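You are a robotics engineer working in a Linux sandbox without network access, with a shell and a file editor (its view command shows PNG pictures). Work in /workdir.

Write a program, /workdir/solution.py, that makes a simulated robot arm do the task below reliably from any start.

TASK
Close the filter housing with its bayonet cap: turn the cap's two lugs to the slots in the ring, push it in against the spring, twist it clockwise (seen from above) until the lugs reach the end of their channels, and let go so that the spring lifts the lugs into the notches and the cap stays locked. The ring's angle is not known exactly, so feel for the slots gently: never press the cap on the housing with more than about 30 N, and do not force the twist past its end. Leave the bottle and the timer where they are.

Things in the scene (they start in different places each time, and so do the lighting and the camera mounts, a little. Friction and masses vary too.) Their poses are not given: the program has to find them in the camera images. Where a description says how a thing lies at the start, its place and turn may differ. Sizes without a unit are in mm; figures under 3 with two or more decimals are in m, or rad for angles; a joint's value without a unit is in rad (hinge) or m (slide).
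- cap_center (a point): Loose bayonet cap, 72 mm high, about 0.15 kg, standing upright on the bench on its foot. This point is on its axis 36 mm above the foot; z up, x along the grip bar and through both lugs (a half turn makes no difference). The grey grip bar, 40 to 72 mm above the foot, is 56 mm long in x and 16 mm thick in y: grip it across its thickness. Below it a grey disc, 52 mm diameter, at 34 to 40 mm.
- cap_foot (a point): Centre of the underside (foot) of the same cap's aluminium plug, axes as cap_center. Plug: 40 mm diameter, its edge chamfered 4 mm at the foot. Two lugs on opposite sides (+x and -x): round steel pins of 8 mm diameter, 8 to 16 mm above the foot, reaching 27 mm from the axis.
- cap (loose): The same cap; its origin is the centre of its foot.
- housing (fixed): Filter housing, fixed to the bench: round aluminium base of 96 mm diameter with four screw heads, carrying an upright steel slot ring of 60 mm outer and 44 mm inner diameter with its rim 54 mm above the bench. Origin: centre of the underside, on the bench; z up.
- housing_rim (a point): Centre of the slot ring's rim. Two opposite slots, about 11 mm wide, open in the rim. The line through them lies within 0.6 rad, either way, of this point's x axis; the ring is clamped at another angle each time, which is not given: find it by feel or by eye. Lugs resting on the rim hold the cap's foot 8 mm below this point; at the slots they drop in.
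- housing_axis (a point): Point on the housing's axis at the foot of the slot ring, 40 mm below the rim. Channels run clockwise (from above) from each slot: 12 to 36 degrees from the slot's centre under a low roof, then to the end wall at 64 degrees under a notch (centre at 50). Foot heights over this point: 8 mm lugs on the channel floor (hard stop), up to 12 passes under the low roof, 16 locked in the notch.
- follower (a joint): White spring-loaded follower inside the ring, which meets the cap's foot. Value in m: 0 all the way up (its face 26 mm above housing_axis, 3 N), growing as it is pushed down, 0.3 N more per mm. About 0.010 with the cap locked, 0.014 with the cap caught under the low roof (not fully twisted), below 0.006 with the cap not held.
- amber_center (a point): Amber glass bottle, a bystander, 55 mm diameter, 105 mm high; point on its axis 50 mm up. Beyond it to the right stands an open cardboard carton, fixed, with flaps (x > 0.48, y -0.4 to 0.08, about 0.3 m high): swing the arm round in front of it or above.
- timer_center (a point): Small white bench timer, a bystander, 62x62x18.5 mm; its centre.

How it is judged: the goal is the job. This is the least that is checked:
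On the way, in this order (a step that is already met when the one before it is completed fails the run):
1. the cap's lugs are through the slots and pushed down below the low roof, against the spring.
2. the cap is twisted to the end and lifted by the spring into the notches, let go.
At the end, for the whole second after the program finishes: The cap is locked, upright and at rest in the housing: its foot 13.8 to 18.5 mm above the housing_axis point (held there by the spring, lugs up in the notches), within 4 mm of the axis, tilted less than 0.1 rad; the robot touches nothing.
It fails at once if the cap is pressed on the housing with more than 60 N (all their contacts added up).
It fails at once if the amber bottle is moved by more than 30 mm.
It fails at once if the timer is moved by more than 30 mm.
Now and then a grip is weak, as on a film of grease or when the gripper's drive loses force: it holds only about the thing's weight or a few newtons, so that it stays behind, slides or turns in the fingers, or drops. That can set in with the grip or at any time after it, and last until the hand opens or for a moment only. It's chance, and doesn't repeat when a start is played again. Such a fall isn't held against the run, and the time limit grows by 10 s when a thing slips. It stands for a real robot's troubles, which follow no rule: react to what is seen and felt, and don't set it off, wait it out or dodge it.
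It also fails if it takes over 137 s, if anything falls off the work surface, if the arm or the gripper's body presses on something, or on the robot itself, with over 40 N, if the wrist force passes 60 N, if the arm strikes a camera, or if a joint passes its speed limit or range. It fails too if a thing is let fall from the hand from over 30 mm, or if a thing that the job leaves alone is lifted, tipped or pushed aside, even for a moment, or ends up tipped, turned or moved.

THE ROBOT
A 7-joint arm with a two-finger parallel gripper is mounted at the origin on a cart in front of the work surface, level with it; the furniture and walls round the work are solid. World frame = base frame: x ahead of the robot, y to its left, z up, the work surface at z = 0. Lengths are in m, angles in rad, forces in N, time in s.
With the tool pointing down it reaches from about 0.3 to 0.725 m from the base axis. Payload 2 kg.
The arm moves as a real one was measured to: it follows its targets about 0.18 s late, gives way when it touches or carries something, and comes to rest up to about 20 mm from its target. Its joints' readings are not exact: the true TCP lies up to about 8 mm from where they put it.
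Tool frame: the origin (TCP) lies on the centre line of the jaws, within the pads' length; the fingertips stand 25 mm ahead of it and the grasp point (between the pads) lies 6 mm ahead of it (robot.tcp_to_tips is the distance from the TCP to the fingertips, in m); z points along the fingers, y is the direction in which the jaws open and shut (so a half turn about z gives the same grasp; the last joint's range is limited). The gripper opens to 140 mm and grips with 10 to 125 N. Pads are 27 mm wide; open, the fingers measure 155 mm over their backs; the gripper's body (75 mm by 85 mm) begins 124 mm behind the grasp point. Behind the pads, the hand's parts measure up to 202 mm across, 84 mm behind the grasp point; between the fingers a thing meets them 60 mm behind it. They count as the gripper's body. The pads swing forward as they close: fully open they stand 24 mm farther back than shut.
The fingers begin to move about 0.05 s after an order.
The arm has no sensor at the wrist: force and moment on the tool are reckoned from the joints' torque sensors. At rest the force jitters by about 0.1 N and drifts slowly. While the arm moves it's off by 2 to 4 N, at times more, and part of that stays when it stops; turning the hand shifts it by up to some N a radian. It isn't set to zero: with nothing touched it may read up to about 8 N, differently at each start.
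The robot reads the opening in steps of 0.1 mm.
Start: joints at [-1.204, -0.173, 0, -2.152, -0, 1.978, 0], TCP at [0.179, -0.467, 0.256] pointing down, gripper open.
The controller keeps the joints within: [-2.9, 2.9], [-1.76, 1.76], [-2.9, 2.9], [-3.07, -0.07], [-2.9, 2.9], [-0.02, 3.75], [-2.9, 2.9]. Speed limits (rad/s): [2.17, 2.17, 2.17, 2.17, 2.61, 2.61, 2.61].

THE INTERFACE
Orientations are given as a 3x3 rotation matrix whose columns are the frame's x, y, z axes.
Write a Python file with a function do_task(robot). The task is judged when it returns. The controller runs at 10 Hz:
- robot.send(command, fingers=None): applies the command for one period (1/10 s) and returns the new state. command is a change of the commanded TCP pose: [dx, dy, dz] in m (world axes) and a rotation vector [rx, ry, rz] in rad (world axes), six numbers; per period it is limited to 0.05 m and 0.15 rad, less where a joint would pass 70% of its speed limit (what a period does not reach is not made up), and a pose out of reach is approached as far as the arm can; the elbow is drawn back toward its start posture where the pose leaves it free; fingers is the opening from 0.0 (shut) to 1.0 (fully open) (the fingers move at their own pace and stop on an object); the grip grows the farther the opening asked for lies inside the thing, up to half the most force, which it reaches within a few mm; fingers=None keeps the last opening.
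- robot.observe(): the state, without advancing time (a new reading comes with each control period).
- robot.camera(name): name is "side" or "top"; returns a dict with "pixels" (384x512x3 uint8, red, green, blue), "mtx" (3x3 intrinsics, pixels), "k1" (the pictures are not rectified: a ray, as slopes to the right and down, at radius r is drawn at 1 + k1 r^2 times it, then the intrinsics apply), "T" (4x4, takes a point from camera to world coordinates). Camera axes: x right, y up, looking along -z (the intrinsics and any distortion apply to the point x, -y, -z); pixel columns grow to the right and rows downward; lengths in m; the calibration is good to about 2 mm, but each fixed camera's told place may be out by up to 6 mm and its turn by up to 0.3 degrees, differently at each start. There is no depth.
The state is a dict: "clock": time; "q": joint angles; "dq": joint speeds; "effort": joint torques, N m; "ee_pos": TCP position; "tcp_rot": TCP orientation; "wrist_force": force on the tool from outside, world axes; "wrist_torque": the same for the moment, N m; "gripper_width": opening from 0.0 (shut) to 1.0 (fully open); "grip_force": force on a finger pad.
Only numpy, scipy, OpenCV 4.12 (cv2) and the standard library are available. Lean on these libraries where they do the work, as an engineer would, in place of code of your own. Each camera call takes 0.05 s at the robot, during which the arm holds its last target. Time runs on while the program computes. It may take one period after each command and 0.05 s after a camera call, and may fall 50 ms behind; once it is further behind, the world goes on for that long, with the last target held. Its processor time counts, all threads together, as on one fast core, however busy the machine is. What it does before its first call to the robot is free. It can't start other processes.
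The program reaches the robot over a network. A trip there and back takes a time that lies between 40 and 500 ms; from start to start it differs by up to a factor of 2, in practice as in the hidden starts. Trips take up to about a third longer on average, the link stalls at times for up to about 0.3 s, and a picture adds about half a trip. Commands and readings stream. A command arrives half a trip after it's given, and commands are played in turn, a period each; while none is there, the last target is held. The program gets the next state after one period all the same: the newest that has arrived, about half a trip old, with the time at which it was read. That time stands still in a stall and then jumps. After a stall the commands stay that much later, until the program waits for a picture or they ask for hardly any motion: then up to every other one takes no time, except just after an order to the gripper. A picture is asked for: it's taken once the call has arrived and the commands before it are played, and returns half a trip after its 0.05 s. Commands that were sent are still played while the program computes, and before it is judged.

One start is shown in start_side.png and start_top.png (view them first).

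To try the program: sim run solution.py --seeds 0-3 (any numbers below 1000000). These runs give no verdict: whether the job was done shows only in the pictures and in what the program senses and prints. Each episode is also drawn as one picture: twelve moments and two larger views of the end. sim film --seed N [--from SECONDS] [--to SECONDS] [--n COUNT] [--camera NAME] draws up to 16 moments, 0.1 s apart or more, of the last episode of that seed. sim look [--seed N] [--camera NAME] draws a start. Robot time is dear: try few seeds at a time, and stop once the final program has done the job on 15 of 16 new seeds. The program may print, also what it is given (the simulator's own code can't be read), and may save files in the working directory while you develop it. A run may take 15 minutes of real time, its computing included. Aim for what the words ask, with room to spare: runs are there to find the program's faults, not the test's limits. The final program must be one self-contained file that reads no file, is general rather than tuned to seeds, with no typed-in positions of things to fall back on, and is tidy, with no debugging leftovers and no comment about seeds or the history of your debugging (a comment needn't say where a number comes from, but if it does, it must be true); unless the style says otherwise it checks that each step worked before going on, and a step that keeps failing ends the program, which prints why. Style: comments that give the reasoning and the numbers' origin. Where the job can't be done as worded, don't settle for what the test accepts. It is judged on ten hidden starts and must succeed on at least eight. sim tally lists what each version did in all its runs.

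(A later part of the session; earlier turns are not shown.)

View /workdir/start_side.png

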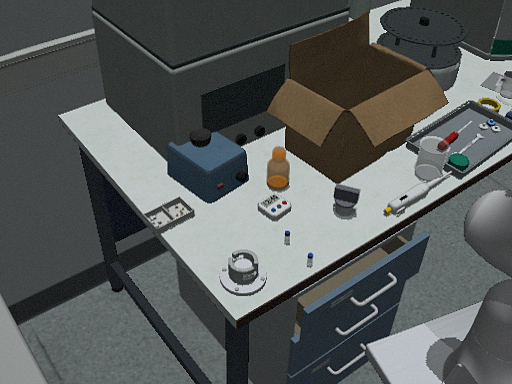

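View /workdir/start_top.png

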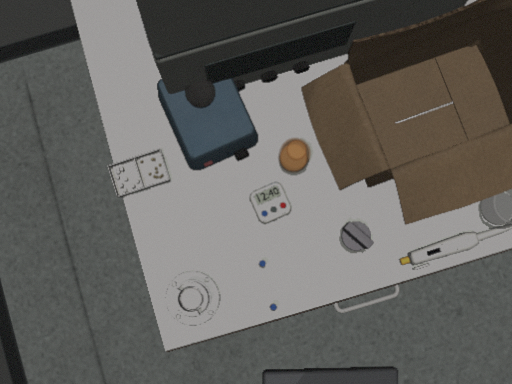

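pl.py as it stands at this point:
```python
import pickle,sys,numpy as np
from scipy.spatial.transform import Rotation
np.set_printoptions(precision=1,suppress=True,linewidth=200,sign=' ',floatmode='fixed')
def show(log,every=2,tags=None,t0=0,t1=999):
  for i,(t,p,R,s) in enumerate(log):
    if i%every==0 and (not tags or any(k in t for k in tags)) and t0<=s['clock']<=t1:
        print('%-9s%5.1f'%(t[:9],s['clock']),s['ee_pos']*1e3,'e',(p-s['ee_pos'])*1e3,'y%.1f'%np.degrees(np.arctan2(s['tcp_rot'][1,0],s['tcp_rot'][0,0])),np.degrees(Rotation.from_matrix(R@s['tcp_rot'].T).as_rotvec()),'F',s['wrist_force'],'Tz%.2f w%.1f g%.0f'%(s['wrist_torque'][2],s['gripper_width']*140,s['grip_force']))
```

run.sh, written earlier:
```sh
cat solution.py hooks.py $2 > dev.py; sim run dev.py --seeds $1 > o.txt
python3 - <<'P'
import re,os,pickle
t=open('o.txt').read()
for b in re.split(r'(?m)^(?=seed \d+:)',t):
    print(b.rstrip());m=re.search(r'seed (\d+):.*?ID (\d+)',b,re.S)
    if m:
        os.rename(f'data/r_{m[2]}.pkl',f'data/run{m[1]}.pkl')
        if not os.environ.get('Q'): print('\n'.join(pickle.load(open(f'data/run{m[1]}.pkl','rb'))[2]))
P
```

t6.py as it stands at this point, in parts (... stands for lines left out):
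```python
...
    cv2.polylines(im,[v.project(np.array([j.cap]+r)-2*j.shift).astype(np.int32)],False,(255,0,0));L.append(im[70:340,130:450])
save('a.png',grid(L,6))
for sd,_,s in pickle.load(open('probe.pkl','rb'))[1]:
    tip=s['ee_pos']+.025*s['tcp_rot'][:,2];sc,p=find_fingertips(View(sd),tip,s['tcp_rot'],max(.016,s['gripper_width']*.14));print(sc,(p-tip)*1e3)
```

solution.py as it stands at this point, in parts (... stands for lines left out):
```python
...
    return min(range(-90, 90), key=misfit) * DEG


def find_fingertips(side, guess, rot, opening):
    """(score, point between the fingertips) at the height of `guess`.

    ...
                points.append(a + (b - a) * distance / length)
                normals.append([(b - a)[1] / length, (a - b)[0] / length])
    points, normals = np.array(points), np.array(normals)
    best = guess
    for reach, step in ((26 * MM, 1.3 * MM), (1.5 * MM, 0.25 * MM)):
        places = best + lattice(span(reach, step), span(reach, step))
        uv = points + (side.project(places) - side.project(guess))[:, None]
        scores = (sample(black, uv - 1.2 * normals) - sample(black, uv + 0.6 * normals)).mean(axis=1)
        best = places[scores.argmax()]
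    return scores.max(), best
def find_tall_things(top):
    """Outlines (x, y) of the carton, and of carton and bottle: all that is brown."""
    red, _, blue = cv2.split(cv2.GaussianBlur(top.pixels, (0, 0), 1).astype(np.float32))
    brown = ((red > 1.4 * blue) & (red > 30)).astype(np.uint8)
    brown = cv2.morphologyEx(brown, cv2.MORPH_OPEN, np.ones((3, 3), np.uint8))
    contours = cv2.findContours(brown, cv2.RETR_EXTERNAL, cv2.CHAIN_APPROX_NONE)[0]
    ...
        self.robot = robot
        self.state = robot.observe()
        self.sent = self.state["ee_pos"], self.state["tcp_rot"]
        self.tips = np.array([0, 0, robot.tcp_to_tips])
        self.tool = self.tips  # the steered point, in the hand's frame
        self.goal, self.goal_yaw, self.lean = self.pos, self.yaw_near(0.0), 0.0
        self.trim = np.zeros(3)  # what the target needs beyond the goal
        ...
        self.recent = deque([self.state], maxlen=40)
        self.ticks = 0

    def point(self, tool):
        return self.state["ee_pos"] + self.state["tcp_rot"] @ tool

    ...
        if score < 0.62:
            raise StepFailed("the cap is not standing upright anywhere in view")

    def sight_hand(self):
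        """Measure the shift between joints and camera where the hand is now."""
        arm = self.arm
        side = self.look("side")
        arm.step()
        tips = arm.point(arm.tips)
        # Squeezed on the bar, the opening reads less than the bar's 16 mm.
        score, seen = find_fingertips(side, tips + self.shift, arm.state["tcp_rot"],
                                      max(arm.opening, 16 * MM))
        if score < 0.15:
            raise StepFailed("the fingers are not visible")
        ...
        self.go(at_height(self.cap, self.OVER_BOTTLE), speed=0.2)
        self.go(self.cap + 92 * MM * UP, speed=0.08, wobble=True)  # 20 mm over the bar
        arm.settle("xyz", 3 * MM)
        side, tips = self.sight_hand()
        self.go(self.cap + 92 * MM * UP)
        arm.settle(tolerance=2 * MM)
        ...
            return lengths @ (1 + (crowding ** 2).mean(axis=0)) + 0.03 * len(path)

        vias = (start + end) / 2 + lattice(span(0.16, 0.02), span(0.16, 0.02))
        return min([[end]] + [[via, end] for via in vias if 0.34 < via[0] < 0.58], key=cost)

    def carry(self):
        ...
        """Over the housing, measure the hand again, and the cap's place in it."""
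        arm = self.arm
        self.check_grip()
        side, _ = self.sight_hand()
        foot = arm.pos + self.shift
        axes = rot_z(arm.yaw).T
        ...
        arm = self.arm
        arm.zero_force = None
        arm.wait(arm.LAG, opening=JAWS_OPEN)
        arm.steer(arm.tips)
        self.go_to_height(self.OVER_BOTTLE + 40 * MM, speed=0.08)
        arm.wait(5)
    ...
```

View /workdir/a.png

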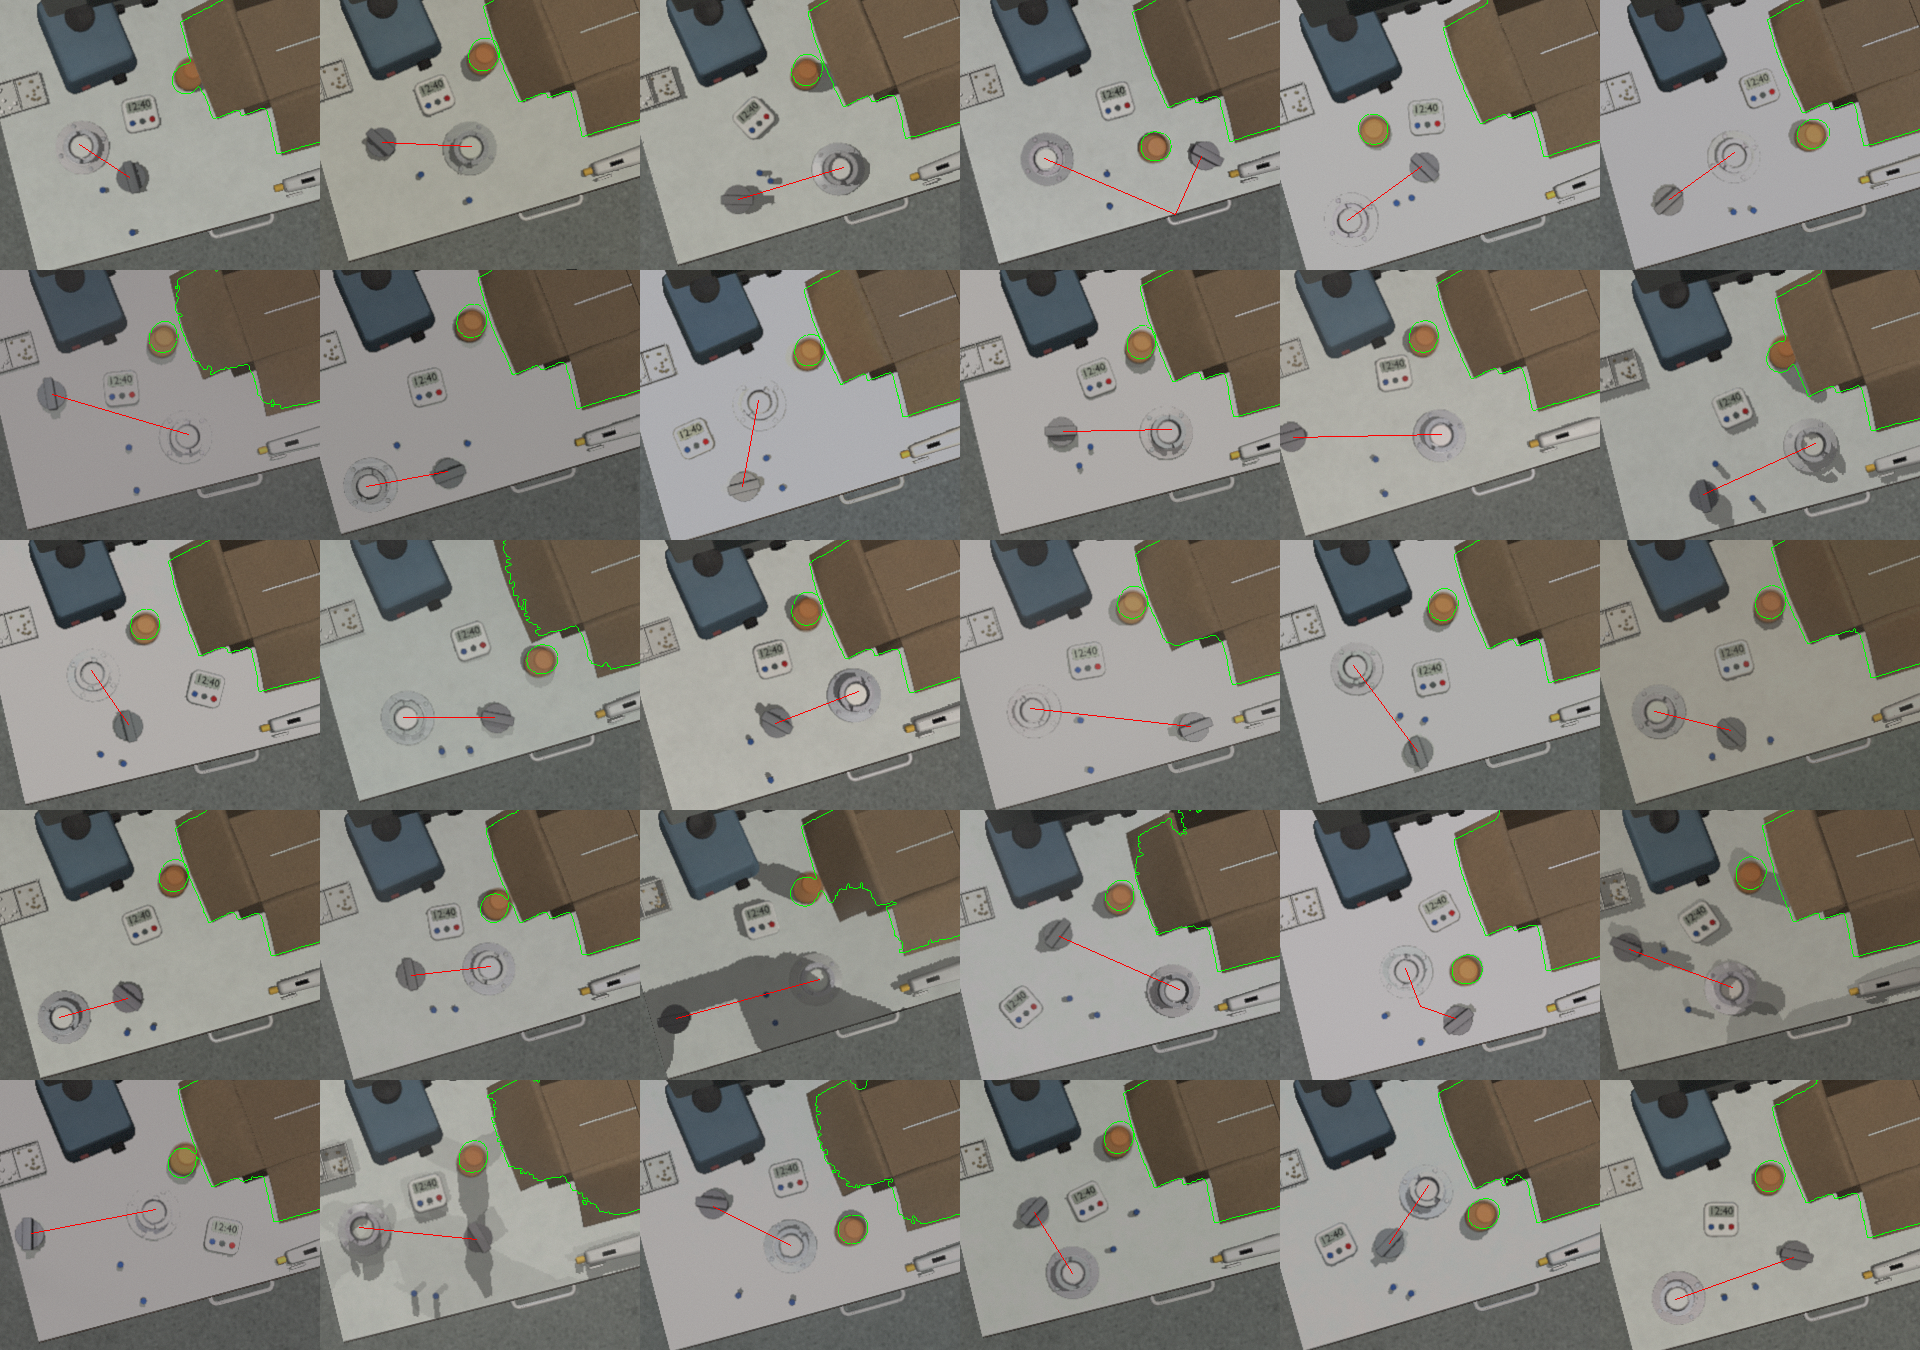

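```bash
cd /workdir; cat > ed.py <<'E'
def sub(*pairs,f='solution.py'):
    s=open(f).read()
    for a,b in zip(pairs[::2],pairs[1::2]):
        assert s.count(a)==1,(s.count(a),a);s=s.replace(a,b)
    open(f,'w').write(s)
def block(a,b,new,f='solution.py'):
    s=open(f).read();i=s.index(a);j=s.index(b,i) if b else len(s);open(f,'w').write(s[:i]+new+s[j:])
E
python3 - <<'E'
from ed import *
sub("    brown = ((red > 1.4 * blue) & (red > 30)).astype(np.uint8)","""    bench = top.grey > np.percentile(top.grey, 85)  # white, so it shows the light's tint
    brown = ((red > 1.25 * np.median(red[bench] / blue[bench]) * blue) & (red > 30)).astype(np.uint8)""",
"def find_fingertips(side, guess, rot, opening):","def find_fingertips(side, guess, rot, opening, reach):",
"""    best = guess
    for reach, step in ((26 * MM, 1.3 * MM), (1.5 * MM, 0.25 * MM)):
        places = best + lattice(span(reach, step), span(reach, step))""","""    # Only the short ends stop the match from sliding up the fingers: favour them.
    weights = np.maximum(1 + 4 * normals[:, 1], 0)
    best = guess
    for half, step in ((reach, 1.3 * MM), (1.5 * MM, 0.25 * MM)):
        places = best + lattice(span(half, step), span(half, step))""",
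"        scores = (sample(black, uv - 1.2 * normals) - sample(black, uv + 0.6 * normals)).mean(axis=1)","""        contrast = sample(black, uv - 1.2 * normals) - sample(black, uv + 0.6 * normals)
        scores = np.average(contrast, axis=1, weights=weights)""",
"        self.tips = np.array([0, 0, robot.tcp_to_tips])\n        self.tool = self.tips ","        self.tool = self.tips(JAWS_OPEN) ",
"    def point(self, tool):",'''    def tips(self, opening):
        """The fingertips in the hand's frame; they swing back on an arc, 24 mm in all."""
        back = 0.1 - np.sqrt(0.1 ** 2 - (opening / 2 - 5 * MM) ** 2)
        return np.array([0, 0, self.robot.tcp_to_tips - back])

    def point(self, tool):''',
"    def sight_hand(self):","    def sight_hand(self, reach):",
"""arm.point(arm.tips)
        # Squeezed on the bar, the opening reads less than the bar's 16 mm.
""","arm.point(arm.tips(arm.opening))\n",
"""arm.state["tcp_rot"],
                                      max(arm.opening, 16 * MM))""","""arm.state["tcp_rot"], arm.opening, reach)""",
"side, tips = self.sight_hand()","side, tips = self.sight_hand(24 * MM)","side, _ = self.sight_hand()","side, _ = self.sight_hand(9 * MM)",
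"arm.steer(arm.tips)","arm.steer(arm.tips(JAWS_OPEN))","0.34 < via[0]","0.38 < via[0]")
sub("max(.016,s['gripper_width']*.14))","s['gripper_width']*.14,.026)",f='t6.py')
E
OMP_NUM_THREADS=1 python3 t6.py | tail -6; bash run.sh 1; python3 -c "
from pl import *
log=pickle.load(open('data/run1.pkl','rb'))[0];show(log[40:],3)"
```

```text
0.76296145 [-5.7  -6.75  0.  ]
0.5399004 [-5.2 -7.3  0. ]
0.4557115 [-22.9   7.8   0. ]
0.46199182 [-23.4   8.6   0. ]
0.50352585 [-9.6  -3.15  0.  ]
0.42165715 [-27.25 -13.3    0.  ]

seed 1: ran (66.08 s, 2.08 s of it while the program computed)
  peaks (forces smoothed over 0.04 s; joint_speed as a share of its limit): {'wrist_N': 13.61, 'joint_speed': 0.32}
  printed:
    ID 4542851
seed 1 drawn, picture: /workdir/pics/film_33_1.png
1 run
  1.5 locate (0.9609, [483.9 153.9   0. ], [486.2 143.3   0. ], 0.0000)
  1.6 find_slots -0.2269
  3.1 locate (0.9719, [497.2 308.1   0. ], [498.6 299.3   0. ], 0.7941)
  3.2 cap_in_housing (0.2357, [485.2 144.3  22. ], 2.8623) h231.1 yaw-69.0 F0.0 shift[ 1.2 -5.3  0. ] tool[ 0.   0.  23.7] rel[-306.2 -614. ]
  3.2 choose_lean 0.0000 h231.1 yaw-69.0 F0.0 shift[ 1.2 -5.3  0. ] tool[ 0.   0.  23.7] rel[-306.2 -614. ]
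 11.9 find_fingertips (0.6765, [491.9 297.5  90.5])
 11.9 sight_hand (, [503.5 298.1  90.5]) h90.5 yaw46.5 F0.0 shift[-11.6  -0.6   0. ] tool[ 0.   0.  23.7] rel[  5.7 154.2]
 21.7 touch_disc 0.0035 h43.5 yaw46.1 F2.8 shift[-11.6  -0.6   0. ] tool[ 0.   0.  23.7] rel[ 13.  157.4]
 26.6 pick True h0.0 yaw46.0 F0.0 shift[-8.1 -1.9 -3.5] tool[-4.5 -0.  66.4] rel[ 15.  153.5]
 32.3 carry  h94.5 yaw-13.1 F0.0 shift[-8.1 -1.9 -3.5] tool[-4.5 -0.  66.4] rel[1.5 3.9]
 33.2 find_fingertips (0.4343, [493.3 141.  135.8])
 33.2 sight_hand (, [499.9 145.8 139.4]) h94.4 yaw-13.3 F0.0 shift[-6.6 -4.8 -3.5] tool[-4.5 -0.  66.4] rel[ 2.1 -1.8]
 33.2 sight_held_cap  h94.4 yaw-13.3 F0.0 shift[-6.6 -4.8 -3.5] tool[-1.5 -0.5 66.4] rel[ 5.2 -2. ]
 44.2 enter_bore  h20.6 yaw-13.4 F12.8 shift[-6.6 -4.8 -3.5] tool[-1.5 -0.5 66.4] rel[2.7 0.4]
 60.9 twist  h28.8 yaw-64.0 F-3.7 shift[-6.6 -4.8 -3.5] tool[-1.5 -0.5 66.4] rel[2.3 1. ]
 63.8 let_go  h172.4 yaw-64.1 F0.0 shift[-6.6 -4.8 -3.5] tool[ 0.   0.  23.7] rel[8.7 1.2]
 64.6 cap_in_housing (0.9057, [486.2 142.3  30. ], 2.0595) h172.4 yaw-64.1 F0.0 shift[-6.6 -4.8 -3.5] tool[ 0.   0.  23.7] rel[8.7 1.2]
go         7.3 [ 368.0   36.7  214.4] e [ 82.9 167.3 -30.5] y47.3 [ 0.5  0.3 -0.7] F [-0.9  2.8 -0.4] Tz0.29 w42.0 g0
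go         7.6 [ 394.9   95.5  203.6] e [ 85.1 171.3 -32.3] y47.5 [ 0.8  0.6 -0.8] F [-0.6  3.1 -0.2] Tz0.25 w42.0 g0
go         7.9 [ 429.3  178.5  188.4] e [ 66.9 123.4 -24.2] y47.3 [-0.1  0.4 -0.7] F [ 0.0  2.9 -1.1] Tz0.19 w42.0 g0
go         8.2 [ 459.9  244.9  174.4] e [ 32.8  56.8 -18.2] y47.4 [-0.1  0.1 -0.8] F [-0.0  3.9 -0.0] Tz0.25 w42.0 g0
go         8.5 [ 482.9  294.0  162.5] e [ 11.6  15.3 -31.6] y47.5 [-0.7 -0.1 -0.9] F [-0.2  4.5  0.3] Tz0.26 w42.0 g0
go         8.8 [ 488.1  306.3  156.3] e [ 14.0   1.2 -40.6] y47.5 [-0.9 -0.5 -0.8] F [-0.9  5.7 -0.4] Tz0.39 w42.0 g0
pick       9.1 [ 492.1  304.4  138.0] e [ 13.0  -3.2 -22.3] y47.2 [-0.7 -0.9 -0.6] F [ 0.4  3.1 -0.2] Tz0.18 w42.0 g0
pick       9.3 [ 491.8  304.0  119.9] e [ 7.3 -2.6 -4.2] y47.2 [-0.6 -1.1 -0.5] F [-0.7  6.4 -0.0] Tz0.49 w42.0 g0
pick       9.7 [ 494.0  303.2  112.3] e [ 6.5  5.5  3.4] y47.1 [-0.3 -1.0 -0.5] F [ 0.3  5.5  0.3] Tz0.37 w42.0 g0
pick      10.0 [ 496.2  303.4  112.9] e [ 8.6  5.6  5.0] y47.2 [-0.1 -0.7 -0.5] F [-2.5  4.6 -1.4] Tz0.39 w42.0 g0
pick      10.3 [ 498.9  300.7  113.0] e [ 4.6  2.8  5.4] y46.9 [ 0.1 -0.5 -0.2] F [ 0.1  3.0 -0.9] Tz0.25 w42.0 g0
pick      10.6 [ 499.1  300.9  112.9] e [-1.2  3.7  5.7] y47.0 [ 0.3 -0.4 -0.4] F [ 0.8  4.6 -0.3] Tz0.33 w42.0 g0
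pick      10.9 [ 497.8  303.2  112.7] e [ 2.5  7.4  5.8] y47.4 [ 0.5 -0.3 -0.7] F [ 1.6  4.7 -0.6] Tz0.23 w42.0 g0
sight_han 11.9 [ 503.5  298.4  114.2] e [-2.1  8.7  5.3] y46.5 [ 0.7  0.1  0.2] F [ 0.0  3.2 -1.6] Tz0.25 w42.0 g0
pick      12.2 [ 503.4  298.5  114.2] e [13.5 -0.9  5.3] y46.5 [ 0.7  0.1  0.2] F [ 0.0  3.2 -1.6] Tz0.24 w42.0 g0
pick      12.5 [ 502.2  300.4  114.2] e [ 7.1 -0.9  5.3] y46.6 [ 0.6  0.0  0.0] F [-0.4  4.0  0.3] Tz0.29 w42.0 g0
pick      12.8 [ 510.5  295.2  117.1] e [  0.8  11.9   2.4] y46.0 [ 0.6  0.5  0.6] F [-0.2  3.7 -0.8] Tz0.32 w42.0 g0
pick      13.1 [ 511.3  299.8  116.9] e [ 6.7  6.0  2.6] y46.2 [ 0.4  0.6  0.5] F [-0.5  4.3 -0.6] Tz0.27 w42.0 g0
pick      13.4 [ 513.0  298.8  116.7] e [ 1.4  0.6  2.8] y46.0 [ 0.5  0.6  0.6] F [-0.2  4.2  0.3] Tz0.33 w42.0 g0
pick      13.7 [ 513.7  297.7  116.6] e [-6.9  2.8  2.9] y45.9 [ 0.5  0.6  0.7] F [ 0.7  4.8 -0.1] Tz0.38 w42.0 g0
pick      14.0 [ 511.7  301.5  116.6] e [-2.9  5.7  2.9] y46.2 [ 0.4  0.6  0.5] F [-0.4  6.2 -1.7] Tz0.44 w42.0 g0
pick      14.3 [ 511.1  302.5  116.5] e [ 5.3  2.2  3.1] y46.2 [ 0.4  0.6  0.4] F [-0.7  5.4 -0.8] Tz0.38 w42.0 g0
pick      14.6 [ 512.1  300.8  116.4] e [ 0.9 -2.4  3.1] y46.0 [ 0.5  0.6  0.6] F [-0.3  5.7 -1.8] Tz0.41 w42.0 g0
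pick      14.9 [ 513.7  297.7  116.2] e [-8.9  2.7  3.3] y45.9 [ 0.5  0.6  0.8] F [-1.2  6.3 -1.2] Tz0.56 w42.0 g0
pick      15.2 [ 512.1  300.0  116.0] e [-5.9  8.1  3.5] y46.0 [ 0.5  0.5  0.6] F [-0.8  4.0 -1.7] Tz0.34 w42.0 g0
go_to_hei 15.5 [ 510.4  302.6  115.9] e [ 4.0  2.2  2.3] y46.3 [ 0.5  0.5  0.4] F [ 0.3  3.7 -1.3] Tz0.22 w42.0 g0
go_to_hei 15.8 [ 510.3  302.4  115.7] e [  2.2  -5.7 -12.9] y46.2 [ 0.5  0.5  0.4] F [-1.5  4.6 -2.2] Tz0.37 w42.0 g0
go_to_hei 16.1 [ 511.9  299.1  115.4] e [ -7.1  -0.6 -30.8] y45.9 [ 0.6  0.5  0.7] F [-1.8  2.9 -0.4] Tz0.31 w42.0 g0
pick      16.4 [ 507.9  296.7  108.4] e [ -1.4  12.1 -28.9] y46.0 [ 0.9  0.0  0.7] F [-1.2  3.1  0.7] Tz0.27 w42.0 g0
pick      16.7 [ 507.8  298.8   89.6] e [  7.1   9.6 -10.1] y46.2 [ 0.8 -0.1  0.5] F [-1.1  4.4  0.8] Tz0.33 w42.0 g0
pick      17.0 [ 506.1  299.6   77.1] e [ 9.2 -0.4  2.4] y46.3 [ 0.9 -0.2  0.3] F [-1.1  3.5 -0.2] Tz0.29 w42.0 g0
pick      17.3 [ 507.1  299.5   77.4] e [ 1.9 -0.6  2.1] y46.3 [ 0.9 -0.1  0.4] F [-0.5  4.7 -1.0] Tz0.37 w42.0 g0
pick      17.6 [ 507.6  298.8   77.5] e [ 2.2  9.2  2.0] y46.2 [ 0.9 -0.1  0.5] F [-0.7  5.4 -0.4] Tz0.40 w42.0 g0
pick      17.9 [ 509.0  298.2   77.8] e [  7.5  11.5   1.7] y46.1 [ 0.9 -0.0  0.6] F [-0.5  6.6 -0.5] Tz0.48 w42.0 g0
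pick      18.2 [ 509.4  298.1   77.8] e [ 5.8  4.3  1.7] y46.1 [ 0.9  0.0  0.5] F [-1.0  3.9  0.2] Tz0.32 w42.0 g0
pick      18.5 [ 509.2  299.3   77.9] e [ 0.5  2.1  1.6] y46.2 [ 0.9  0.0  0.5] F [-0.9  3.8 -0.1] Tz0.33 w42.0 g0
pick      18.8 [ 508.3  301.7   77.9] e [ 3.4  5.4  1.6] y46.4 [ 0.8  0.0  0.3] F [ 0.3  3.8 -0.9] Tz0.24 w42.0 g0
pick      19.1 [ 509.4  301.4   78.0] e [ 8.7  6.0  1.5] y46.3 [ 0.8  0.1  0.3] F [ 0.4  2.2 -0.4] Tz0.14 w42.0 g0
touch_dis 19.4 [ 511.0  299.1   77.9] e [ 2.1  5.9 -2.4] y46.1 [ 0.9  0.1  0.6] F [ 0.9  3.2 -0.9] Tz0.18 w42.0 g0
touch_dis 19.7 [ 511.5  298.7   77.9] e [ 1.6  6.3 -7.0] y46.0 [ 0.9  0.1  0.6] F [ 0.2  3.0 -0.7] Tz0.22 w42.0 g0
touch_dis 20.0 [ 510.0  300.3   76.9] e [ 3.1  4.7 -6.0] y46.2 [ 0.9  0.0  0.4] F [ 0.1  2.5 -1.3] Tz0.16 w42.0 g0
touch_dis 20.3 [ 510.1  300.4   71.5] e [ 3.1  4.6 -5.0] y46.2 [ 1.0 -0.1  0.4] F [-0.5  2.9 -2.1] Tz0.25 w42.0 g0
touch_dis 20.6 [ 510.0  300.5   69.7] e [ 3.1  4.5 -7.1] y46.2 [ 1.0 -0.1  0.4] F [ 0.1  3.3 -1.7] Tz0.24 w42.0 g0
touch_dis 20.9 [ 510.4  300.7   68.5] e [ 2.7  4.3 -6.5] y46.2 [ 1.0 -0.1  0.4] F [-0.5  2.8 -2.1] Tz0.21 w42.0 g0
touch_dis 21.2 [ 510.7  301.4   67.3] e [ 2.3  3.5 -7.0] y46.1 [ 0.8 -0.0  0.5] F [-0.3  2.9  1.5] Tz0.20 w42.0 g1
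touch_dis 21.5 [ 510.7  301.5   67.3] e [ 2.0  3.3 -7.0] y46.1 [ 0.8 -0.0  0.5] F [-0.5  2.9  1.9] Tz0.21 w42.0 g2
go_to_hei 21.8 [ 510.8  301.6   67.2] e [ 1.8  3.0 -1.2] y46.1 [ 0.8 -0.0  0.5] F [-0.7  2.7  3.2] Tz0.20 w42.0 g2
pick      22.1 [ 510.8  301.6   67.2] e [ 2.1  3.2  4.5] y46.1 [ 0.8 -0.0  0.5] F [-0.6  2.8  3.0] Tz0.20 w42.0 g2
pick      22.4 [ 510.8  301.6   67.2] e [ 2.3  3.3  4.5] y46.1 [ 0.8 -0.0  0.5] F [-0.7  2.6  2.9] Tz0.21 w42.0 g2
pick      22.7 [ 510.8  301.7   67.3] e [ 2.3  3.3  4.4] y46.1 [ 0.8 -0.0  0.5] F [-0.2  2.7  1.0] Tz0.22 w42.0 g1
pick      23.0 [ 510.8  301.7   67.3] e [ 2.3  3.3  6.3] y46.1 [ 0.8 -0.0  0.5] F [-0.1  3.0  1.3] Tz0.24 w42.0 g1
pick      23.3 [ 510.8  301.7   67.3] e [ 2.3  3.3  7.1] y46.1 [ 0.8 -0.0  0.5] F [-0.2  3.1  1.5] Tz0.22 w42.0 g1
pick      23.6 [ 510.8  301.7   67.4] e [ 2.3  3.3  7.2] y46.1 [ 0.8 -0.0  0.5] F [-0.0  3.1  0.7] Tz0.25 w42.0 g1
pick      23.9 [ 510.8  301.7   67.4] e [ 2.3  3.3  7.2] y46.1 [ 0.8 -0.0  0.5] F [ 0.4  3.0  0.3] Tz0.22 w42.0 g0
pick      24.2 [ 510.8  301.7   67.4] e [ 2.3  3.3  8.2] y46.1 [ 0.8 -0.0  0.5] F [ 0.4  3.1  0.1] Tz0.24 w42.0 g0
pick      24.5 [ 510.8  301.7   67.4] e [ 2.3  3.3  9.4] y46.1 [ 0.8 -0.0  0.5] F [ 0.3  3.2  0.1] Tz0.24 w42.0 g0
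pick      24.8 [ 510.9  301.7   67.5] e [ 2.3  3.3  9.8] y46.1 [ 0.8 -0.0  0.5] F [ 0.4  3.1 -0.4] Tz0.25 w42.0 g0
pick      25.1 [ 511.2  301.9   67.9] e [ 1.9  3.1  9.3] y46.1 [ 0.8  0.0  0.5] F [ 1.0  3.5 -0.9] Tz0.22 w42.0 g0
pick      25.4 [ 511.5  302.1   68.6] e [ 1.6  2.9  8.5] y46.1 [ 0.7  0.1  0.5] F [ 0.6  4.1 -0.5] Tz0.25 w42.0 g0
pick      25.7 [ 511.6  302.1   68.7] e [ 1.6  2.9  8.4] y46.1 [ 0.7  0.1  0.5] F [ 0.8  4.2 -0.6] Tz0.27 w42.0 g0
pick      26.0 [ 512.0  302.6   69.6] e [ 1.1  2.4  7.5] y46.0 [ 0.6  0.2  0.6] F [ 2.6  3.3 -1.3] Tz0.23 w13.7 g64
pick      26.3 [ 512.2  302.7   70.0] e [ 1.0  2.3  7.1] y46.0 [ 0.6  0.2  0.6] F [ 1.1  3.2 -2.8] Tz0.20 w13.7 g64
pick      26.6 [ 512.2  302.7   70.0] e [ 1.0  2.3  7.1] y46.0 [ 0.6  0.2  0.6] F [ 0.6  3.1 -3.2] Tz0.20 w13.7 g64
go_to_hei 26.8 [ 512.2  302.7   70.0] e [  0.9   2.3  17.0] y46.0 [ 0.6  0.2  0.6] F [ 0.6  2.8 -3.0] Tz0.18 w13.7 g64
go_to_hei 27.2 [ 512.2  302.7   70.0] e [  0.9   2.3  40.5] y46.0 [ 0.6  0.2  0.6] F [ 0.8  2.7 -3.6] Tz0.16 w13.7 g64
go_to_hei 27.5 [ 512.5  302.9   70.6] e [  0.6   2.2  67.8] y46.0 [ 0.6  0.2  0.6] F [-0.2  3.0 -4.2] Tz0.22 w13.7 g64
go_to_hei 27.8 [ 514.2  303.7   85.5] e [-1.1  1.4 76.5] y46.0 [ 0.5  0.5  0.6] F [ 0.0  5.4 -2.2] Tz0.38 w13.7 g64
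go_to_hei 28.1 [ 514.7  303.6  117.5] e [-1.6  1.5 54.3] y46.0 [ 0.5  0.6  0.7] F [ 1.0  4.8 -2.9] Tz0.31 w13.7 g64
carry     28.4 [ 514.8  303.3  138.6] e [-1.7  1.8 33.2] y45.9 [ 0.5  0.6  0.7] F [ 1.5  3.3 -2.7] Tz0.18 w13.7 g64
carry     28.6 [ 515.0  303.2  156.4] e [-1.9  1.8 15.4] y45.9 [ 0.5  0.6  0.7] F [-0.5  4.1 -3.5] Tz0.32 w13.7 g64
carry     29.0 [ 515.1  303.2  160.5] e [-2.0  1.9 11.4] y45.9 [ 0.5  0.7  0.7] F [ 0.4  4.8 -4.4] Tz0.33 w13.7 g64
go        29.3 [ 515.0  303.2  160.5] e [-2.1 -3.5 11.4] y45.9 [ 0.5  0.6 -3.6] F [ 0.5  4.9 -4.5] Tz0.34 w13.7 g64
go        29.6 [ 515.0  303.2  160.5] e [ -3.7 -27.5  11.4] y45.9 [  0.6   0.6 -12.6] F [ 0.5  4.9 -4.4] Tz0.34 w13.7 g64
go        29.9 [ 515.9  301.2  160.4] e [ -7.0 -61.0  11.4] y44.3 [  0.5   0.4 -24.4] F [-0.2  4.8 -3.9] Tz0.35 w13.7 g64
go        30.2 [ 520.4  285.4  161.4] e [-14.4 -83.7  10.5] y37.3 [  0.7   0.3 -31.8] F [ 1.3  7.6 -4.3] Tz0.54 w13.7 g64
go        30.5 [ 518.4  256.7  162.1] e [-15.1 -87.8   9.8] y27.2 [  1.0  -0.3 -33.9] F [ 1.3  6.4 -3.0] Tz0.51 w13.7 g64
go        30.8 [ 511.8  207.1  163.7] e [-10.1 -56.4   8.1] y9.8 [  1.1  -1.0 -23.4] F [ 3.0  3.8 -1.7] Tz0.37 w13.7 g64
carry     31.1 [ 507.5  172.8  164.0] e [ -0.6 -22.0   8.3] y-3.1 [  1.0  -1.1 -11.1] F [ 0.9  2.5 -2.4] Tz0.25 w13.7 g64
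carry     31.4 [ 504.8  155.0  164.0] e [ -1.6 -11.0   8.5] y-9.9 [ 0.9 -1.1 -4.3] F [ 2.6  0.9 -2.4] Tz0.18 w13.7 g64
carry     31.7 [ 504.4  145.8  164.4] e [-8.0  1.9  8.1] y-12.9 [ 0.8 -1.0 -1.3] F [ 0.3  1.5 -2.4] Tz0.16 w13.7 g64
carry     32.0 [ 501.5  147.0  164.3] e [-3.3  5.5  8.2] y-13.2 [ 0.8 -1.1 -1.0] F [ 1.6  1.9 -2.3] Tz0.22 w13.7 g64
carry     32.3 [ 501.3  149.0  164.3] e [ 3.3  0.2  8.3] y-13.1 [ 0.7 -1.0 -1.1] F [ 1.8  1.1 -2.1] Tz0.10 w13.7 g64
go        33.4 [ 500.2  146.5  164.4] e [-3.9 -1.0  8.3] y-13.3 [ 0.7 -0.9 -0.8] F [ 0.5  0.6 -1.5] Tz0.06 w13.7 g64
go_to_hei 33.6 [ 500.2  146.5  164.3] e [-10.7   2.7   1.7] y-13.3 [ 0.7 -0.9 -0.8] F [ 0.3  0.7 -1.7] Tz0.06 w13.7 g64
go_to_hei 34.0 [ 497.6  146.6  164.2] e [ -4.4   9.5 -12.1] y-13.2 [ 0.7 -0.9 -0.9] F [ 1.3  0.6 -2.8] Tz0.10 w13.7 g64
go_to_hei 34.3 [ 493.5  150.6  159.6] e [  6.5   1.7 -19.9] y-13.0 [ 0.7 -1.0 -1.1] F [ 1.1  1.7 -1.7] Tz0.14 w13.7 g64
enter_bor 34.5 [ 493.3  149.7  151.8] e [  3.6  -4.6 -15.2] y-13.2 [ 0.6 -0.7 -1.0] F [ 1.3  1.8 -0.4] Tz0.13 w13.7 g64
enter_bor 34.9 [ 492.5  147.1  138.2] e [ 0.3  1.7 -1.7] y-13.4 [ 0.6 -0.6 -0.8] F [ 3.1  1.0 -2.6] Tz0.24 w13.7 g64
enter_bor 35.1 [ 490.5  146.7  132.6] e [ 6.2  9.5  4.0] y-13.4 [ 0.7 -0.8 -0.8] F [ 1.5  2.5 -0.8] Tz0.29 w13.7 g64
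enter_bor 35.5 [ 491.3  147.9  132.7] e [ 12.2   5.6   3.9] y-13.3 [ 0.7 -0.6 -0.9] F [ 0.1  1.3 -1.4] Tz0.07 w13.7 g64
enter_bor 35.8 [ 491.8  148.1  132.4] e [ 8.0 -1.5  4.2] y-13.3 [ 0.6 -0.6 -0.9] F [ 0.5  1.1 -1.7] Tz0.07 w13.7 g64
enter_bor 36.0 [ 492.5  146.9  132.3] e [ 2.0  2.1  4.3] y-13.4 [ 0.6 -0.5 -0.7] F [ 0.9  0.9 -0.4] Tz0.11 w13.7 g64
enter_bor 36.4 [ 492.5  147.2  132.2] e [ 6.2  8.7  4.4] y-13.4 [ 0.6 -0.5 -0.8] F [ 0.9  1.2 -1.5] Tz0.15 w13.7 g64
enter_bor 36.6 [ 492.5  148.2  132.1] e [ 13.2   5.3   4.5] y-13.3 [ 0.6 -0.5 -0.9] F [ 1.7  0.8 -3.1] Tz0.11 w13.7 g64
enter_bor 36.9 [ 493.5  147.6  132.1] e [ 8.0 -0.3  4.5] y-13.4 [ 0.6 -0.5 -0.8] F [ 1.9 -0.1 -1.9] Tz0.05 w13.7 g64
enter_bor 37.3 [ 494.4  147.3  132.1] e [ 0.8  2.4  4.5] y-13.4 [ 0.6 -0.5 -0.7] F [ 2.2  0.3 -2.8] Tz0.11 w13.7 g64
enter_bor 37.6 [ 494.2  147.8  132.0] e [ 4.9  8.1  4.6] y-13.4 [ 0.6 -0.5 -0.8] F [ 2.3  1.1 -3.3] Tz0.20 w13.7 g64
enter_bor 37.8 [ 494.2  148.9  132.0] e [11.8  3.3 -1.4] y-13.2 [ 0.6 -0.5 -0.9] F [ 2.0  1.5 -3.3] Tz0.19 w13.7 g64
enter_bor 38.2 [ 494.7  148.2  132.0] e [ 7.6 -2.8 -5.4] y-13.3 [ 0.6 -0.5 -0.8] F [ 2.1  2.4 -3.2] Tz0.24 w13.7 g64
enter_bor 38.5 [ 495.9  146.9  129.0] e [-0.5  2.1 -2.9] y-13.5 [ 0.6 -0.5 -0.7] F [ 3.2  0.1 -2.6] Tz0.13 w13.7 g64
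enter_bor 38.7 [ 494.4  147.1  123.8] e [ 4.7  8.7 -3.7] y-13.4 [ 0.7 -0.7 -0.7] F [ 2.9  1.8 -1.4] Tz0.26 w13.7 g64
enter_bor 39.0 [ 495.2  148.0  122.5] e [10.5  4.2 -5.3] y-13.4 [ 0.6 -0.6 -0.8] F [ 3.5  1.2 -1.3] Tz0.23 w13.7 g64
enter_bor 39.4 [ 496.4  147.9  119.0] e [ 5.5 -2.6 -3.1] y-13.4 [ 0.6 -0.6 -0.7] F [ 2.6  1.7 -2.1] Tz0.20 w13.7 g64
enter_bor 39.7 [ 496.1  147.1  114.6] e [-1.0  1.8 -3.8] y-13.5 [ 0.6 -0.6 -0.7] F [ 1.9  2.4 -1.5] Tz0.24 w13.7 g64
enter_bor 39.9 [ 495.6  147.6  113.2] e [ 3.3  8.3 -5.3] y-13.4 [ 0.7 -0.7 -0.7] F [ 0.9  1.9 -1.9] Tz0.15 w13.7 g64
enter_bor 40.3 [ 496.2  148.3  110.3] e [ 9.5  3.8 -5.0] y-13.4 [ 0.6 -0.5 -0.8] F [ 0.7  2.3 -1.3] Tz0.20 w13.7 g64
enter_bor 40.6 [ 496.6  148.5  108.6] e [ 5.3 -3.2 -9.3] y-13.4 [ 0.6 -0.4 -0.8] F [ 0.5  0.5  0.8] Tz0.28 w13.7 g64
enter_bor 40.9 [ 496.7  148.2  108.4] e [ -2.2   0.6 -11.0] y-13.4 [ 0.6 -0.4 -0.8] F [-0.1  2.3  1.9] Tz0.30 w13.7 g65
enter_bor 41.1 [ 496.6  148.1  106.5] e [  1.3   7.4 -10.7] y-13.4 [ 0.5 -0.3 -0.8] F [ 0.5  2.5  3.0] Tz0.31 w13.7 g65
enter_bor 41.5 [ 496.9  148.3  103.0] e [  7.5   3.5 -12.6] y-13.4 [ 0.5 -0.3 -0.8] F [ 0.1  1.1  5.3] Tz0.28 w13.7 g65
enter_bor 41.8 [ 496.9  148.3  102.7] e [  3.4  -3.6 -13.5] y-13.4 [ 0.5 -0.3 -0.8] F [ 0.2  0.6  5.3] Tz0.31 w13.7 g65
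enter_bor 42.1 [ 497.0  148.0  100.4] e [ -3.7   0.3 -13.2] y-13.4 [ 0.5 -0.2 -0.7] F [-0.6  3.0  6.2] Tz0.34 w13.7 g65
enter_bor 42.3 [ 496.8  147.9   96.8] e [ -0.0   7.3 -14.7] y-13.4 [ 0.5 -0.1 -0.7] F [-0.1  2.9  5.4] Tz0.20 w13.7 g65
enter_bor 42.7 [ 496.6  148.2   96.2] e [  7.0   3.4 -15.9] y-13.4 [ 0.4 -0.1 -0.8] F [ 1.0  1.6  4.7] Tz0.19 w13.7 g65
enter_bor 43.0 [ 496.7  148.2   93.0] e [  3.3  -3.6 -15.3] y-13.4 [ 0.5 -0.1 -0.8] F [ 0.0  0.5  5.4] Tz0.15 w13.7 g65
enter_bor 43.3 [ 496.7  148.0   91.5] e [ -3.6   0.4 -17.1] y-13.4 [ 0.4  0.0 -0.7] F [-1.5  2.2  6.4] Tz0.13 w13.7 g65
enter_bor 43.5 [ 496.6  147.9   90.8] e [  0.0   7.2 -16.9] y-13.4 [ 0.4  0.1 -0.7] F [-0.6  2.2  6.4] Tz0.15 w13.7 g65
enter_bor 43.9 [ 496.6  148.1   90.5] e [  6.6   3.3 -17.3] y-13.4 [ 0.4  0.1 -0.8] F [-0.1 -0.0 10.0] Tz0.15 w13.7 g65
enter_bor 44.2 [ 496.7  148.2   90.5] e [  2.3  -3.8 -17.4] y-13.4 [ 0.4  0.1 -0.8] F [-0.5 -0.8 10.2] Tz0.13 w13.7 g65
twist     44.4 [ 496.7  147.9   90.4] e [ 0.3  1.6 -7.2] y-13.4 [ 0.4  0.1 -0.7] F [-1.7  1.7 11.4] Tz0.14 w13.7 g66
twist     44.8 [ 496.7  147.9   90.4] e [ 0.1  1.6 -5.3] y-13.4 [ 0.4  0.1 -1.3] F [-1.4  1.2 10.9] Tz0.11 w13.7 g66
twist     45.0 [ 496.7  147.9   90.5] e [-0.0  1.5 -5.5] y-13.4 [ 0.4  0.1 -2.2] F [-1.0  1.0  7.8] Tz0.09 w13.7 g65
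twist     45.4 [ 496.8  147.9   90.6] e [ 0.5  1.6 -5.5] y-13.4 [ 0.4  0.1 -3.1] F [-0.9  1.0  6.9] Tz0.12 w13.7 g65
twist     45.7 [ 496.8  147.9   90.6] e [ 0.9  1.7 -5.5] y-14.1 [ 0.4  0.1 -3.4] F [-1.7  0.3  7.2] Tz0.11 w13.7 g65
twist     46.0 [ 496.8  147.9   90.6] e [ 0.9  1.7 -5.5] y-14.9 [ 0.4  0.1 -3.5] F [-2.2  0.2  7.7] Tz0.08 w13.7 g65
twist     46.3 [ 496.8  147.9   90.6] e [ 0.9  1.7 -5.5] y-15.8 [ 0.4  0.1 -3.4] F [-2.9 -0.2  7.6] Tz0.03 w13.7 g65
twist     46.5 [ 496.8  147.9   90.6] e [ 0.8  1.7 -5.5] y-16.5 [ 0.4  0.1 -3.6] F [-2.6 -0.4  8.0] Tz0.04 w13.7 g65
twist     46.9 [ 496.8  147.9   90.6] e [ 0.7  1.6 -5.5] y-17.6 [ 0.4  0.1 -3.4] F [-1.5 -0.3  8.3] Tz0.09 w13.7 g65
twist     47.2 [ 496.8  147.9   90.6] e [ 0.6  1.6 -5.6] y-18.5 [ 0.4  0.1 -3.3] F [-1.8 -0.1  8.5] Tz0.09 w13.7 g65
twist     47.5 [ 496.8  147.9   90.6] e [ 0.6  1.5 -5.6] y-19.4 [ 0.4  0.1 -4.5] F [-2.1 -0.8  8.4] Tz0.04 w13.7 g65
twist     47.8 [ 496.8  147.9   90.6] e [ 0.5  1.4 -5.6] y-20.3 [ 0.4  0.1 -7.9] F [-1.2 -0.7  8.7] Tz0.09 w13.7 g65
twist     48.1 [ 496.8  147.9   90.6] e [ 0.3  1.3 -5.6] y-21.8 [  0.4   0.1 -11.9] F [ 0.2 -0.2 10.0] Tz0.21 w13.7 g65
twist     48.4 [ 496.8  147.9   90.6] e [-0.1  1.2 -5.6] y-25.5 [  0.4   0.1 -14.5] F [ 0.3  0.1  9.7] Tz0.23 w13.7 g65
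twist     48.7 [ 496.8  147.9   90.6] e [-0.3  1.1 -5.6] y-30.5 [  0.4   0.1 -15.9] F [-2.3  0.8  8.9] Tz0.15 w13.7 g65
twist     49.0 [ 496.7  148.0   90.7] e [-0.3  0.9 -5.6] y-36.8 [  0.4   0.1 -15.5] F [-1.8 -1.8 10.5] Tz0.13 w13.7 g65
twist     49.3 [ 496.7  148.1   90.8] e [-0.6  0.7 -5.7] y-43.0 [  0.4   0.1 -14.0] F [-2.0 -0.7 10.0] Tz0.14 w13.7 g65
twist     49.5 [ 496.7  148.2   90.8] e [-0.6  0.7 -5.8] y-47.6 [  0.4   0.1 -12.3] F [-1.4 -2.6  8.3] Tz0.12 w13.7 g65
twist     49.8 [ 496.7  148.2   90.8] e [-0.4  0.7 -5.8] y-53.9 [ 0.4  0.1 -6.6] F [-2.0 -4.2 10.5] Tz0.07 w13.7 g65
twist     50.2 [ 496.6  148.4   90.9] e [-0.6  0.5 -5.8] y-57.7 [ 0.4  0.1 -2.9] F [-3.7 -3.0 11.4] Tz0.01 w13.7 g65
twist     50.5 [ 496.5  148.3   90.9] e [-0.8  0.4 -5.8] y-59.0 [ 0.4  0.1 -1.5] F [-3.8 -2.5 11.5] Tz0.02 w13.7 g65
twist     50.7 [ 496.5  148.4   90.9] e [-0.9  0.4 -5.8] y-59.1 [ 0.4  0.1 -1.4] F [-3.8 -2.9 12.2] Tz0.01 w13.7 g65
twist     51.1 [ 496.5  148.3   90.9] e [-1.1  0.3 -5.8] y-59.1 [ 0.4  0.1 -1.9] F [-3.5 -2.7 12.1] Tz0.02 w13.7 g65
twist     51.4 [ 496.5  148.3   90.9] e [-1.1  0.3 -5.8] y-59.1 [ 0.4  0.1 -2.3] F [-3.5 -2.8 11.9] Tz0.02 w13.7 g65
twist     51.6 [ 496.5  148.3   90.9] e [-1.1  0.3 -5.8] y-59.4 [ 0.4  0.1 -2.5] F [-3.8 -2.7 11.6] Tz0.01 w13.7 g65
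twist     52.0 [ 496.5  148.3   90.9] e [-1.1  0.3 -5.8] y-59.9 [ 0.4  0.1 -2.5] F [-3.6 -2.2 11.2] Tz0.03 w13.7 g65
twist     52.3 [ 496.5  148.3   90.9] e [-1.0  0.4 -5.8] y-60.3 [ 0.4  0.1 -2.5] F [-3.5 -2.9 11.1] Tz0.04 w13.7 g65
twist     52.5 [ 496.5  148.3   90.9] e [-0.9  0.4 -5.8] y-60.7 [ 0.4  0.1 -2.6] F [-3.3 -2.6 11.0] Tz0.07 w13.7 g65
twist     52.9 [ 496.5  148.3   90.9] e [-0.9  0.4 -5.8] y-61.2 [ 0.4  0.1 -2.5] F [-3.5 -2.5 11.0] Tz0.06 w13.7 g65
twist     53.1 [ 496.4  148.3   90.9] e [-0.8  0.4 -5.8] y-61.6 [ 0.4  0.1 -2.6] F [-3.8 -2.4 11.2] Tz0.08 w13.7 g65
twist     53.5 [ 496.3  148.3   90.9] e [-0.8  0.4 -5.8] y-62.0 [ 0.4  0.1 -2.6] F [-4.0 -2.2 11.1] Tz0.08 w13.7 g65
twist     53.7 [ 496.2  148.2   90.9] e [-0.7  0.5 -5.8] y-62.3 [ 0.4  0.1 -2.7] F [-4.5 -2.3 11.0] Tz0.04 w13.7 g65
twist     54.1 [ 496.1  148.2   90.9] e [-0.5  0.5 -5.8] y-62.9 [ 0.4  0.0 -2.6] F [-4.6 -2.9 10.9] Tz0.03 w13.7 g65
twist     54.4 [ 495.9  148.1   90.9] e [-0.3  0.6 -5.8] y-63.3 [ 0.4  0.0 -2.6] F [-4.6 -2.9 10.3] Tz0.04 w13.7 g65
twist     54.6 [ 495.8  148.1   90.9] e [-0.1  0.7 -5.8] y-63.8 [ 0.4 -0.0 -2.6] F [-4.5 -3.2  9.8] Tz0.06 w13.7 g65
twist     55.0 [ 495.6  148.1   90.9] e [ 0.2  0.7 -5.8] y-64.2 [ 0.4 -0.0 -2.6] F [-4.2 -2.5  9.2] Tz0.10 w13.7 g65
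twist     55.2 [ 495.5  148.0   90.9] e [ 0.4  0.8 -5.8] y-64.6 [ 0.4 -0.0 -2.7] F [-4.4 -1.8  9.1] Tz0.09 w13.7 g65
twist     55.6 [ 495.3  148.0   90.9] e [ 0.7  0.9 -5.8] y-65.1 [ 0.5 -0.1 -2.6] F [-4.1 -1.6  9.0] Tz0.14 w13.7 g65
twist     55.9 [ 495.3  147.9   90.9] e [ 0.8  0.9 -5.8] y-65.5 [ 0.5 -0.1 -2.7] F [-4.2 -1.2  9.0] Tz0.19 w13.7 g65
twist     56.2 [ 495.2  147.9   90.9] e [ 0.8  0.9 -5.8] y-65.8 [ 0.5 -0.1 -2.8] F [-4.1 -0.6  9.1] Tz0.28 w13.7 g65
twist     56.5 [ 495.2  147.9   90.9] e [ 0.8  0.9 -5.8] y-66.1 [ 0.5 -0.1 -3.0] F [-4.1 -0.7  9.3] Tz0.34 w13.7 g65
twist     56.8 [ 495.2  147.9   90.9] e [ 0.8  1.0 -5.8] y-66.4 [ 0.5 -0.1 -2.7] F [-3.8 -0.9  9.0] Tz0.47 w13.7 g65
twist     57.0 [ 495.1  147.9   90.9] e [ 0.9  1.0 -5.8] y-66.6 [ 0.5 -0.1 -2.5] F [-4.3 -0.7  9.1] Tz0.51 w13.7 g65
twist     57.3 [ 495.1  147.9   90.9] e [ 0.9  1.0 -5.8] y-66.6 [ 0.5 -0.1 -2.4] F [-4.1 -0.6  8.7] Tz0.53 w13.7 g65
twist     57.7 [ 495.1  147.9   90.9] e [ 1.1  1.0 -5.8] y-66.6 [ 0.5 -0.1  3.7] F [-4.1 -0.6  8.9] Tz0.55 w13.7 g65
twist     58.0 [ 495.1  147.9   90.9] e [ 1.1  1.0 -4.1] y-66.6 [ 0.5 -0.1  3.7] F [-4.0 -0.3  9.0] Tz0.54 w13.7 g65
twist     58.2 [ 495.1  148.0   90.9] e [ 1.1  0.9  0.3] y-64.7 [ 0.5 -0.1  1.7] F [-1.4 -0.8  7.4] Tz0.07 w13.7 g65
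twist     58.6 [ 495.2  148.0   91.0] e [ 1.4  0.9  6.0] y-64.1 [ 0.5 -0.1  1.1] F [-0.8 -0.4  5.8] Tz0.05 w13.7 g65
twist     58.8 [ 495.3  148.1   91.2] e [  1.7   1.1  11.8] y-64.0 [ 0.5 -0.1  1.0] F [-1.0 -0.6  4.2] Tz0.10 w13.7 g65
twist     59.2 [ 495.3  148.1   94.1] e [  2.1   1.2  14.0] y-64.0 [ 0.4  0.0  1.0] F [-2.0 -1.6  2.8] Tz0.04 w13.7 g65
twist     59.4 [ 495.1  148.0   98.1] e [  2.7   1.3  12.8] y-64.0 [ 0.4  0.1  1.0] F [-0.4 -1.8  2.1] Tz0.13 w13.7 g65
twist     59.8 [ 495.1  148.0   98.6] e [  3.2   1.5  12.4] y-64.0 [ 0.4  0.1  1.0] F [ 1.0 -2.2 -3.0] Tz0.12 w13.7 g64
twist     60.1 [ 495.1  148.0   98.7] e [  4.0   1.8  12.3] y-64.0 [ 0.4  0.1  1.0] F [ 1.7 -2.5 -5.4] Tz0.12 w13.7 g64
twist     60.4 [ 495.1  148.0   98.7] e [  4.3   1.9  12.3] y-64.0 [ 0.4  0.1  1.0] F [ 1.8 -2.5 -5.8] Tz0.12 w13.7 g64
twist     60.7 [ 495.1  148.0   98.8] e [  4.4   1.9  12.3] y-64.0 [ 0.4  0.1  1.0] F [ 1.7 -2.5 -6.4] Tz0.12 w13.7 g64
let_go    61.0 [ 495.1  148.0   98.8] e [  4.5   1.9  12.3] y-64.0 [ 0.4  0.1  1.0] F [ 1.7 -2.4 -6.7] Tz0.10 w13.7 g64
let_go    61.3 [ 495.1  148.0   98.8] e [  4.5   1.9  12.3] y-64.0 [ 0.4  0.1  1.0] F [ 1.6 -2.6 -6.5] Tz0.12 w13.7 g64
let_go    61.6 [ 497.6  148.8  101.1] e [ 2.0  1.2  9.9] y-64.0 [ 0.3  0.3  1.0] F [ 0.6 -2.8 -1.1] Tz0.02 w42.0 g0
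let_go    61.9 [ 499.5  149.3  103.3] e [ 0.0  0.6  7.8] y-64.0 [ 0.3  0.5  1.0] F [ 0.2 -1.5 -0.5] Tz0.01 w42.0 g0
go_to_hei 62.1 [ 499.5  149.3  103.2] e [  0.1   0.6  19.7] y-64.0 [ 0.3  0.4  1.0] F [ 0.0 -1.4 -0.5] Tz-0.02 w42.0 g0
go_to_hei 62.5 [ 499.5  149.3  103.2] e [  0.1   0.6  47.5] y-64.0 [ 0.3  0.4  1.0] F [ 0.2 -1.4 -0.5] Tz-0.01 w42.0 g0
go_to_hei 62.7 [ 499.9  149.4  107.0] e [-0.3  0.5 75.5] y-64.0 [ 0.4  0.2  1.0] F [ 1.5 -2.4 -2.5] Tz0.09 w42.0 g0
go_to_hei 63.1 [ 501.0  149.6  133.4] e [-1.4  0.3 72.9] y-64.0 [ 0.4  0.2  1.0] F [ 0.2 -2.4 -1.9] Tz-0.00 w42.0 g0
let_go    63.3 [ 501.1  149.5  159.5] e [-1.5  0.4 52.3] y-64.0 [ 0.4  0.2  1.1] F [ 2.3 -2.9 -2.4] Tz0.15 w42.0 g0
let_go    63.7 [ 501.2  149.4  193.0] e [-1.6  0.5 18.8] y-64.1 [ 0.4  0.3  1.1] F [ 0.6 -2.2 -1.0] Tz0.03 w42.0 g0
```

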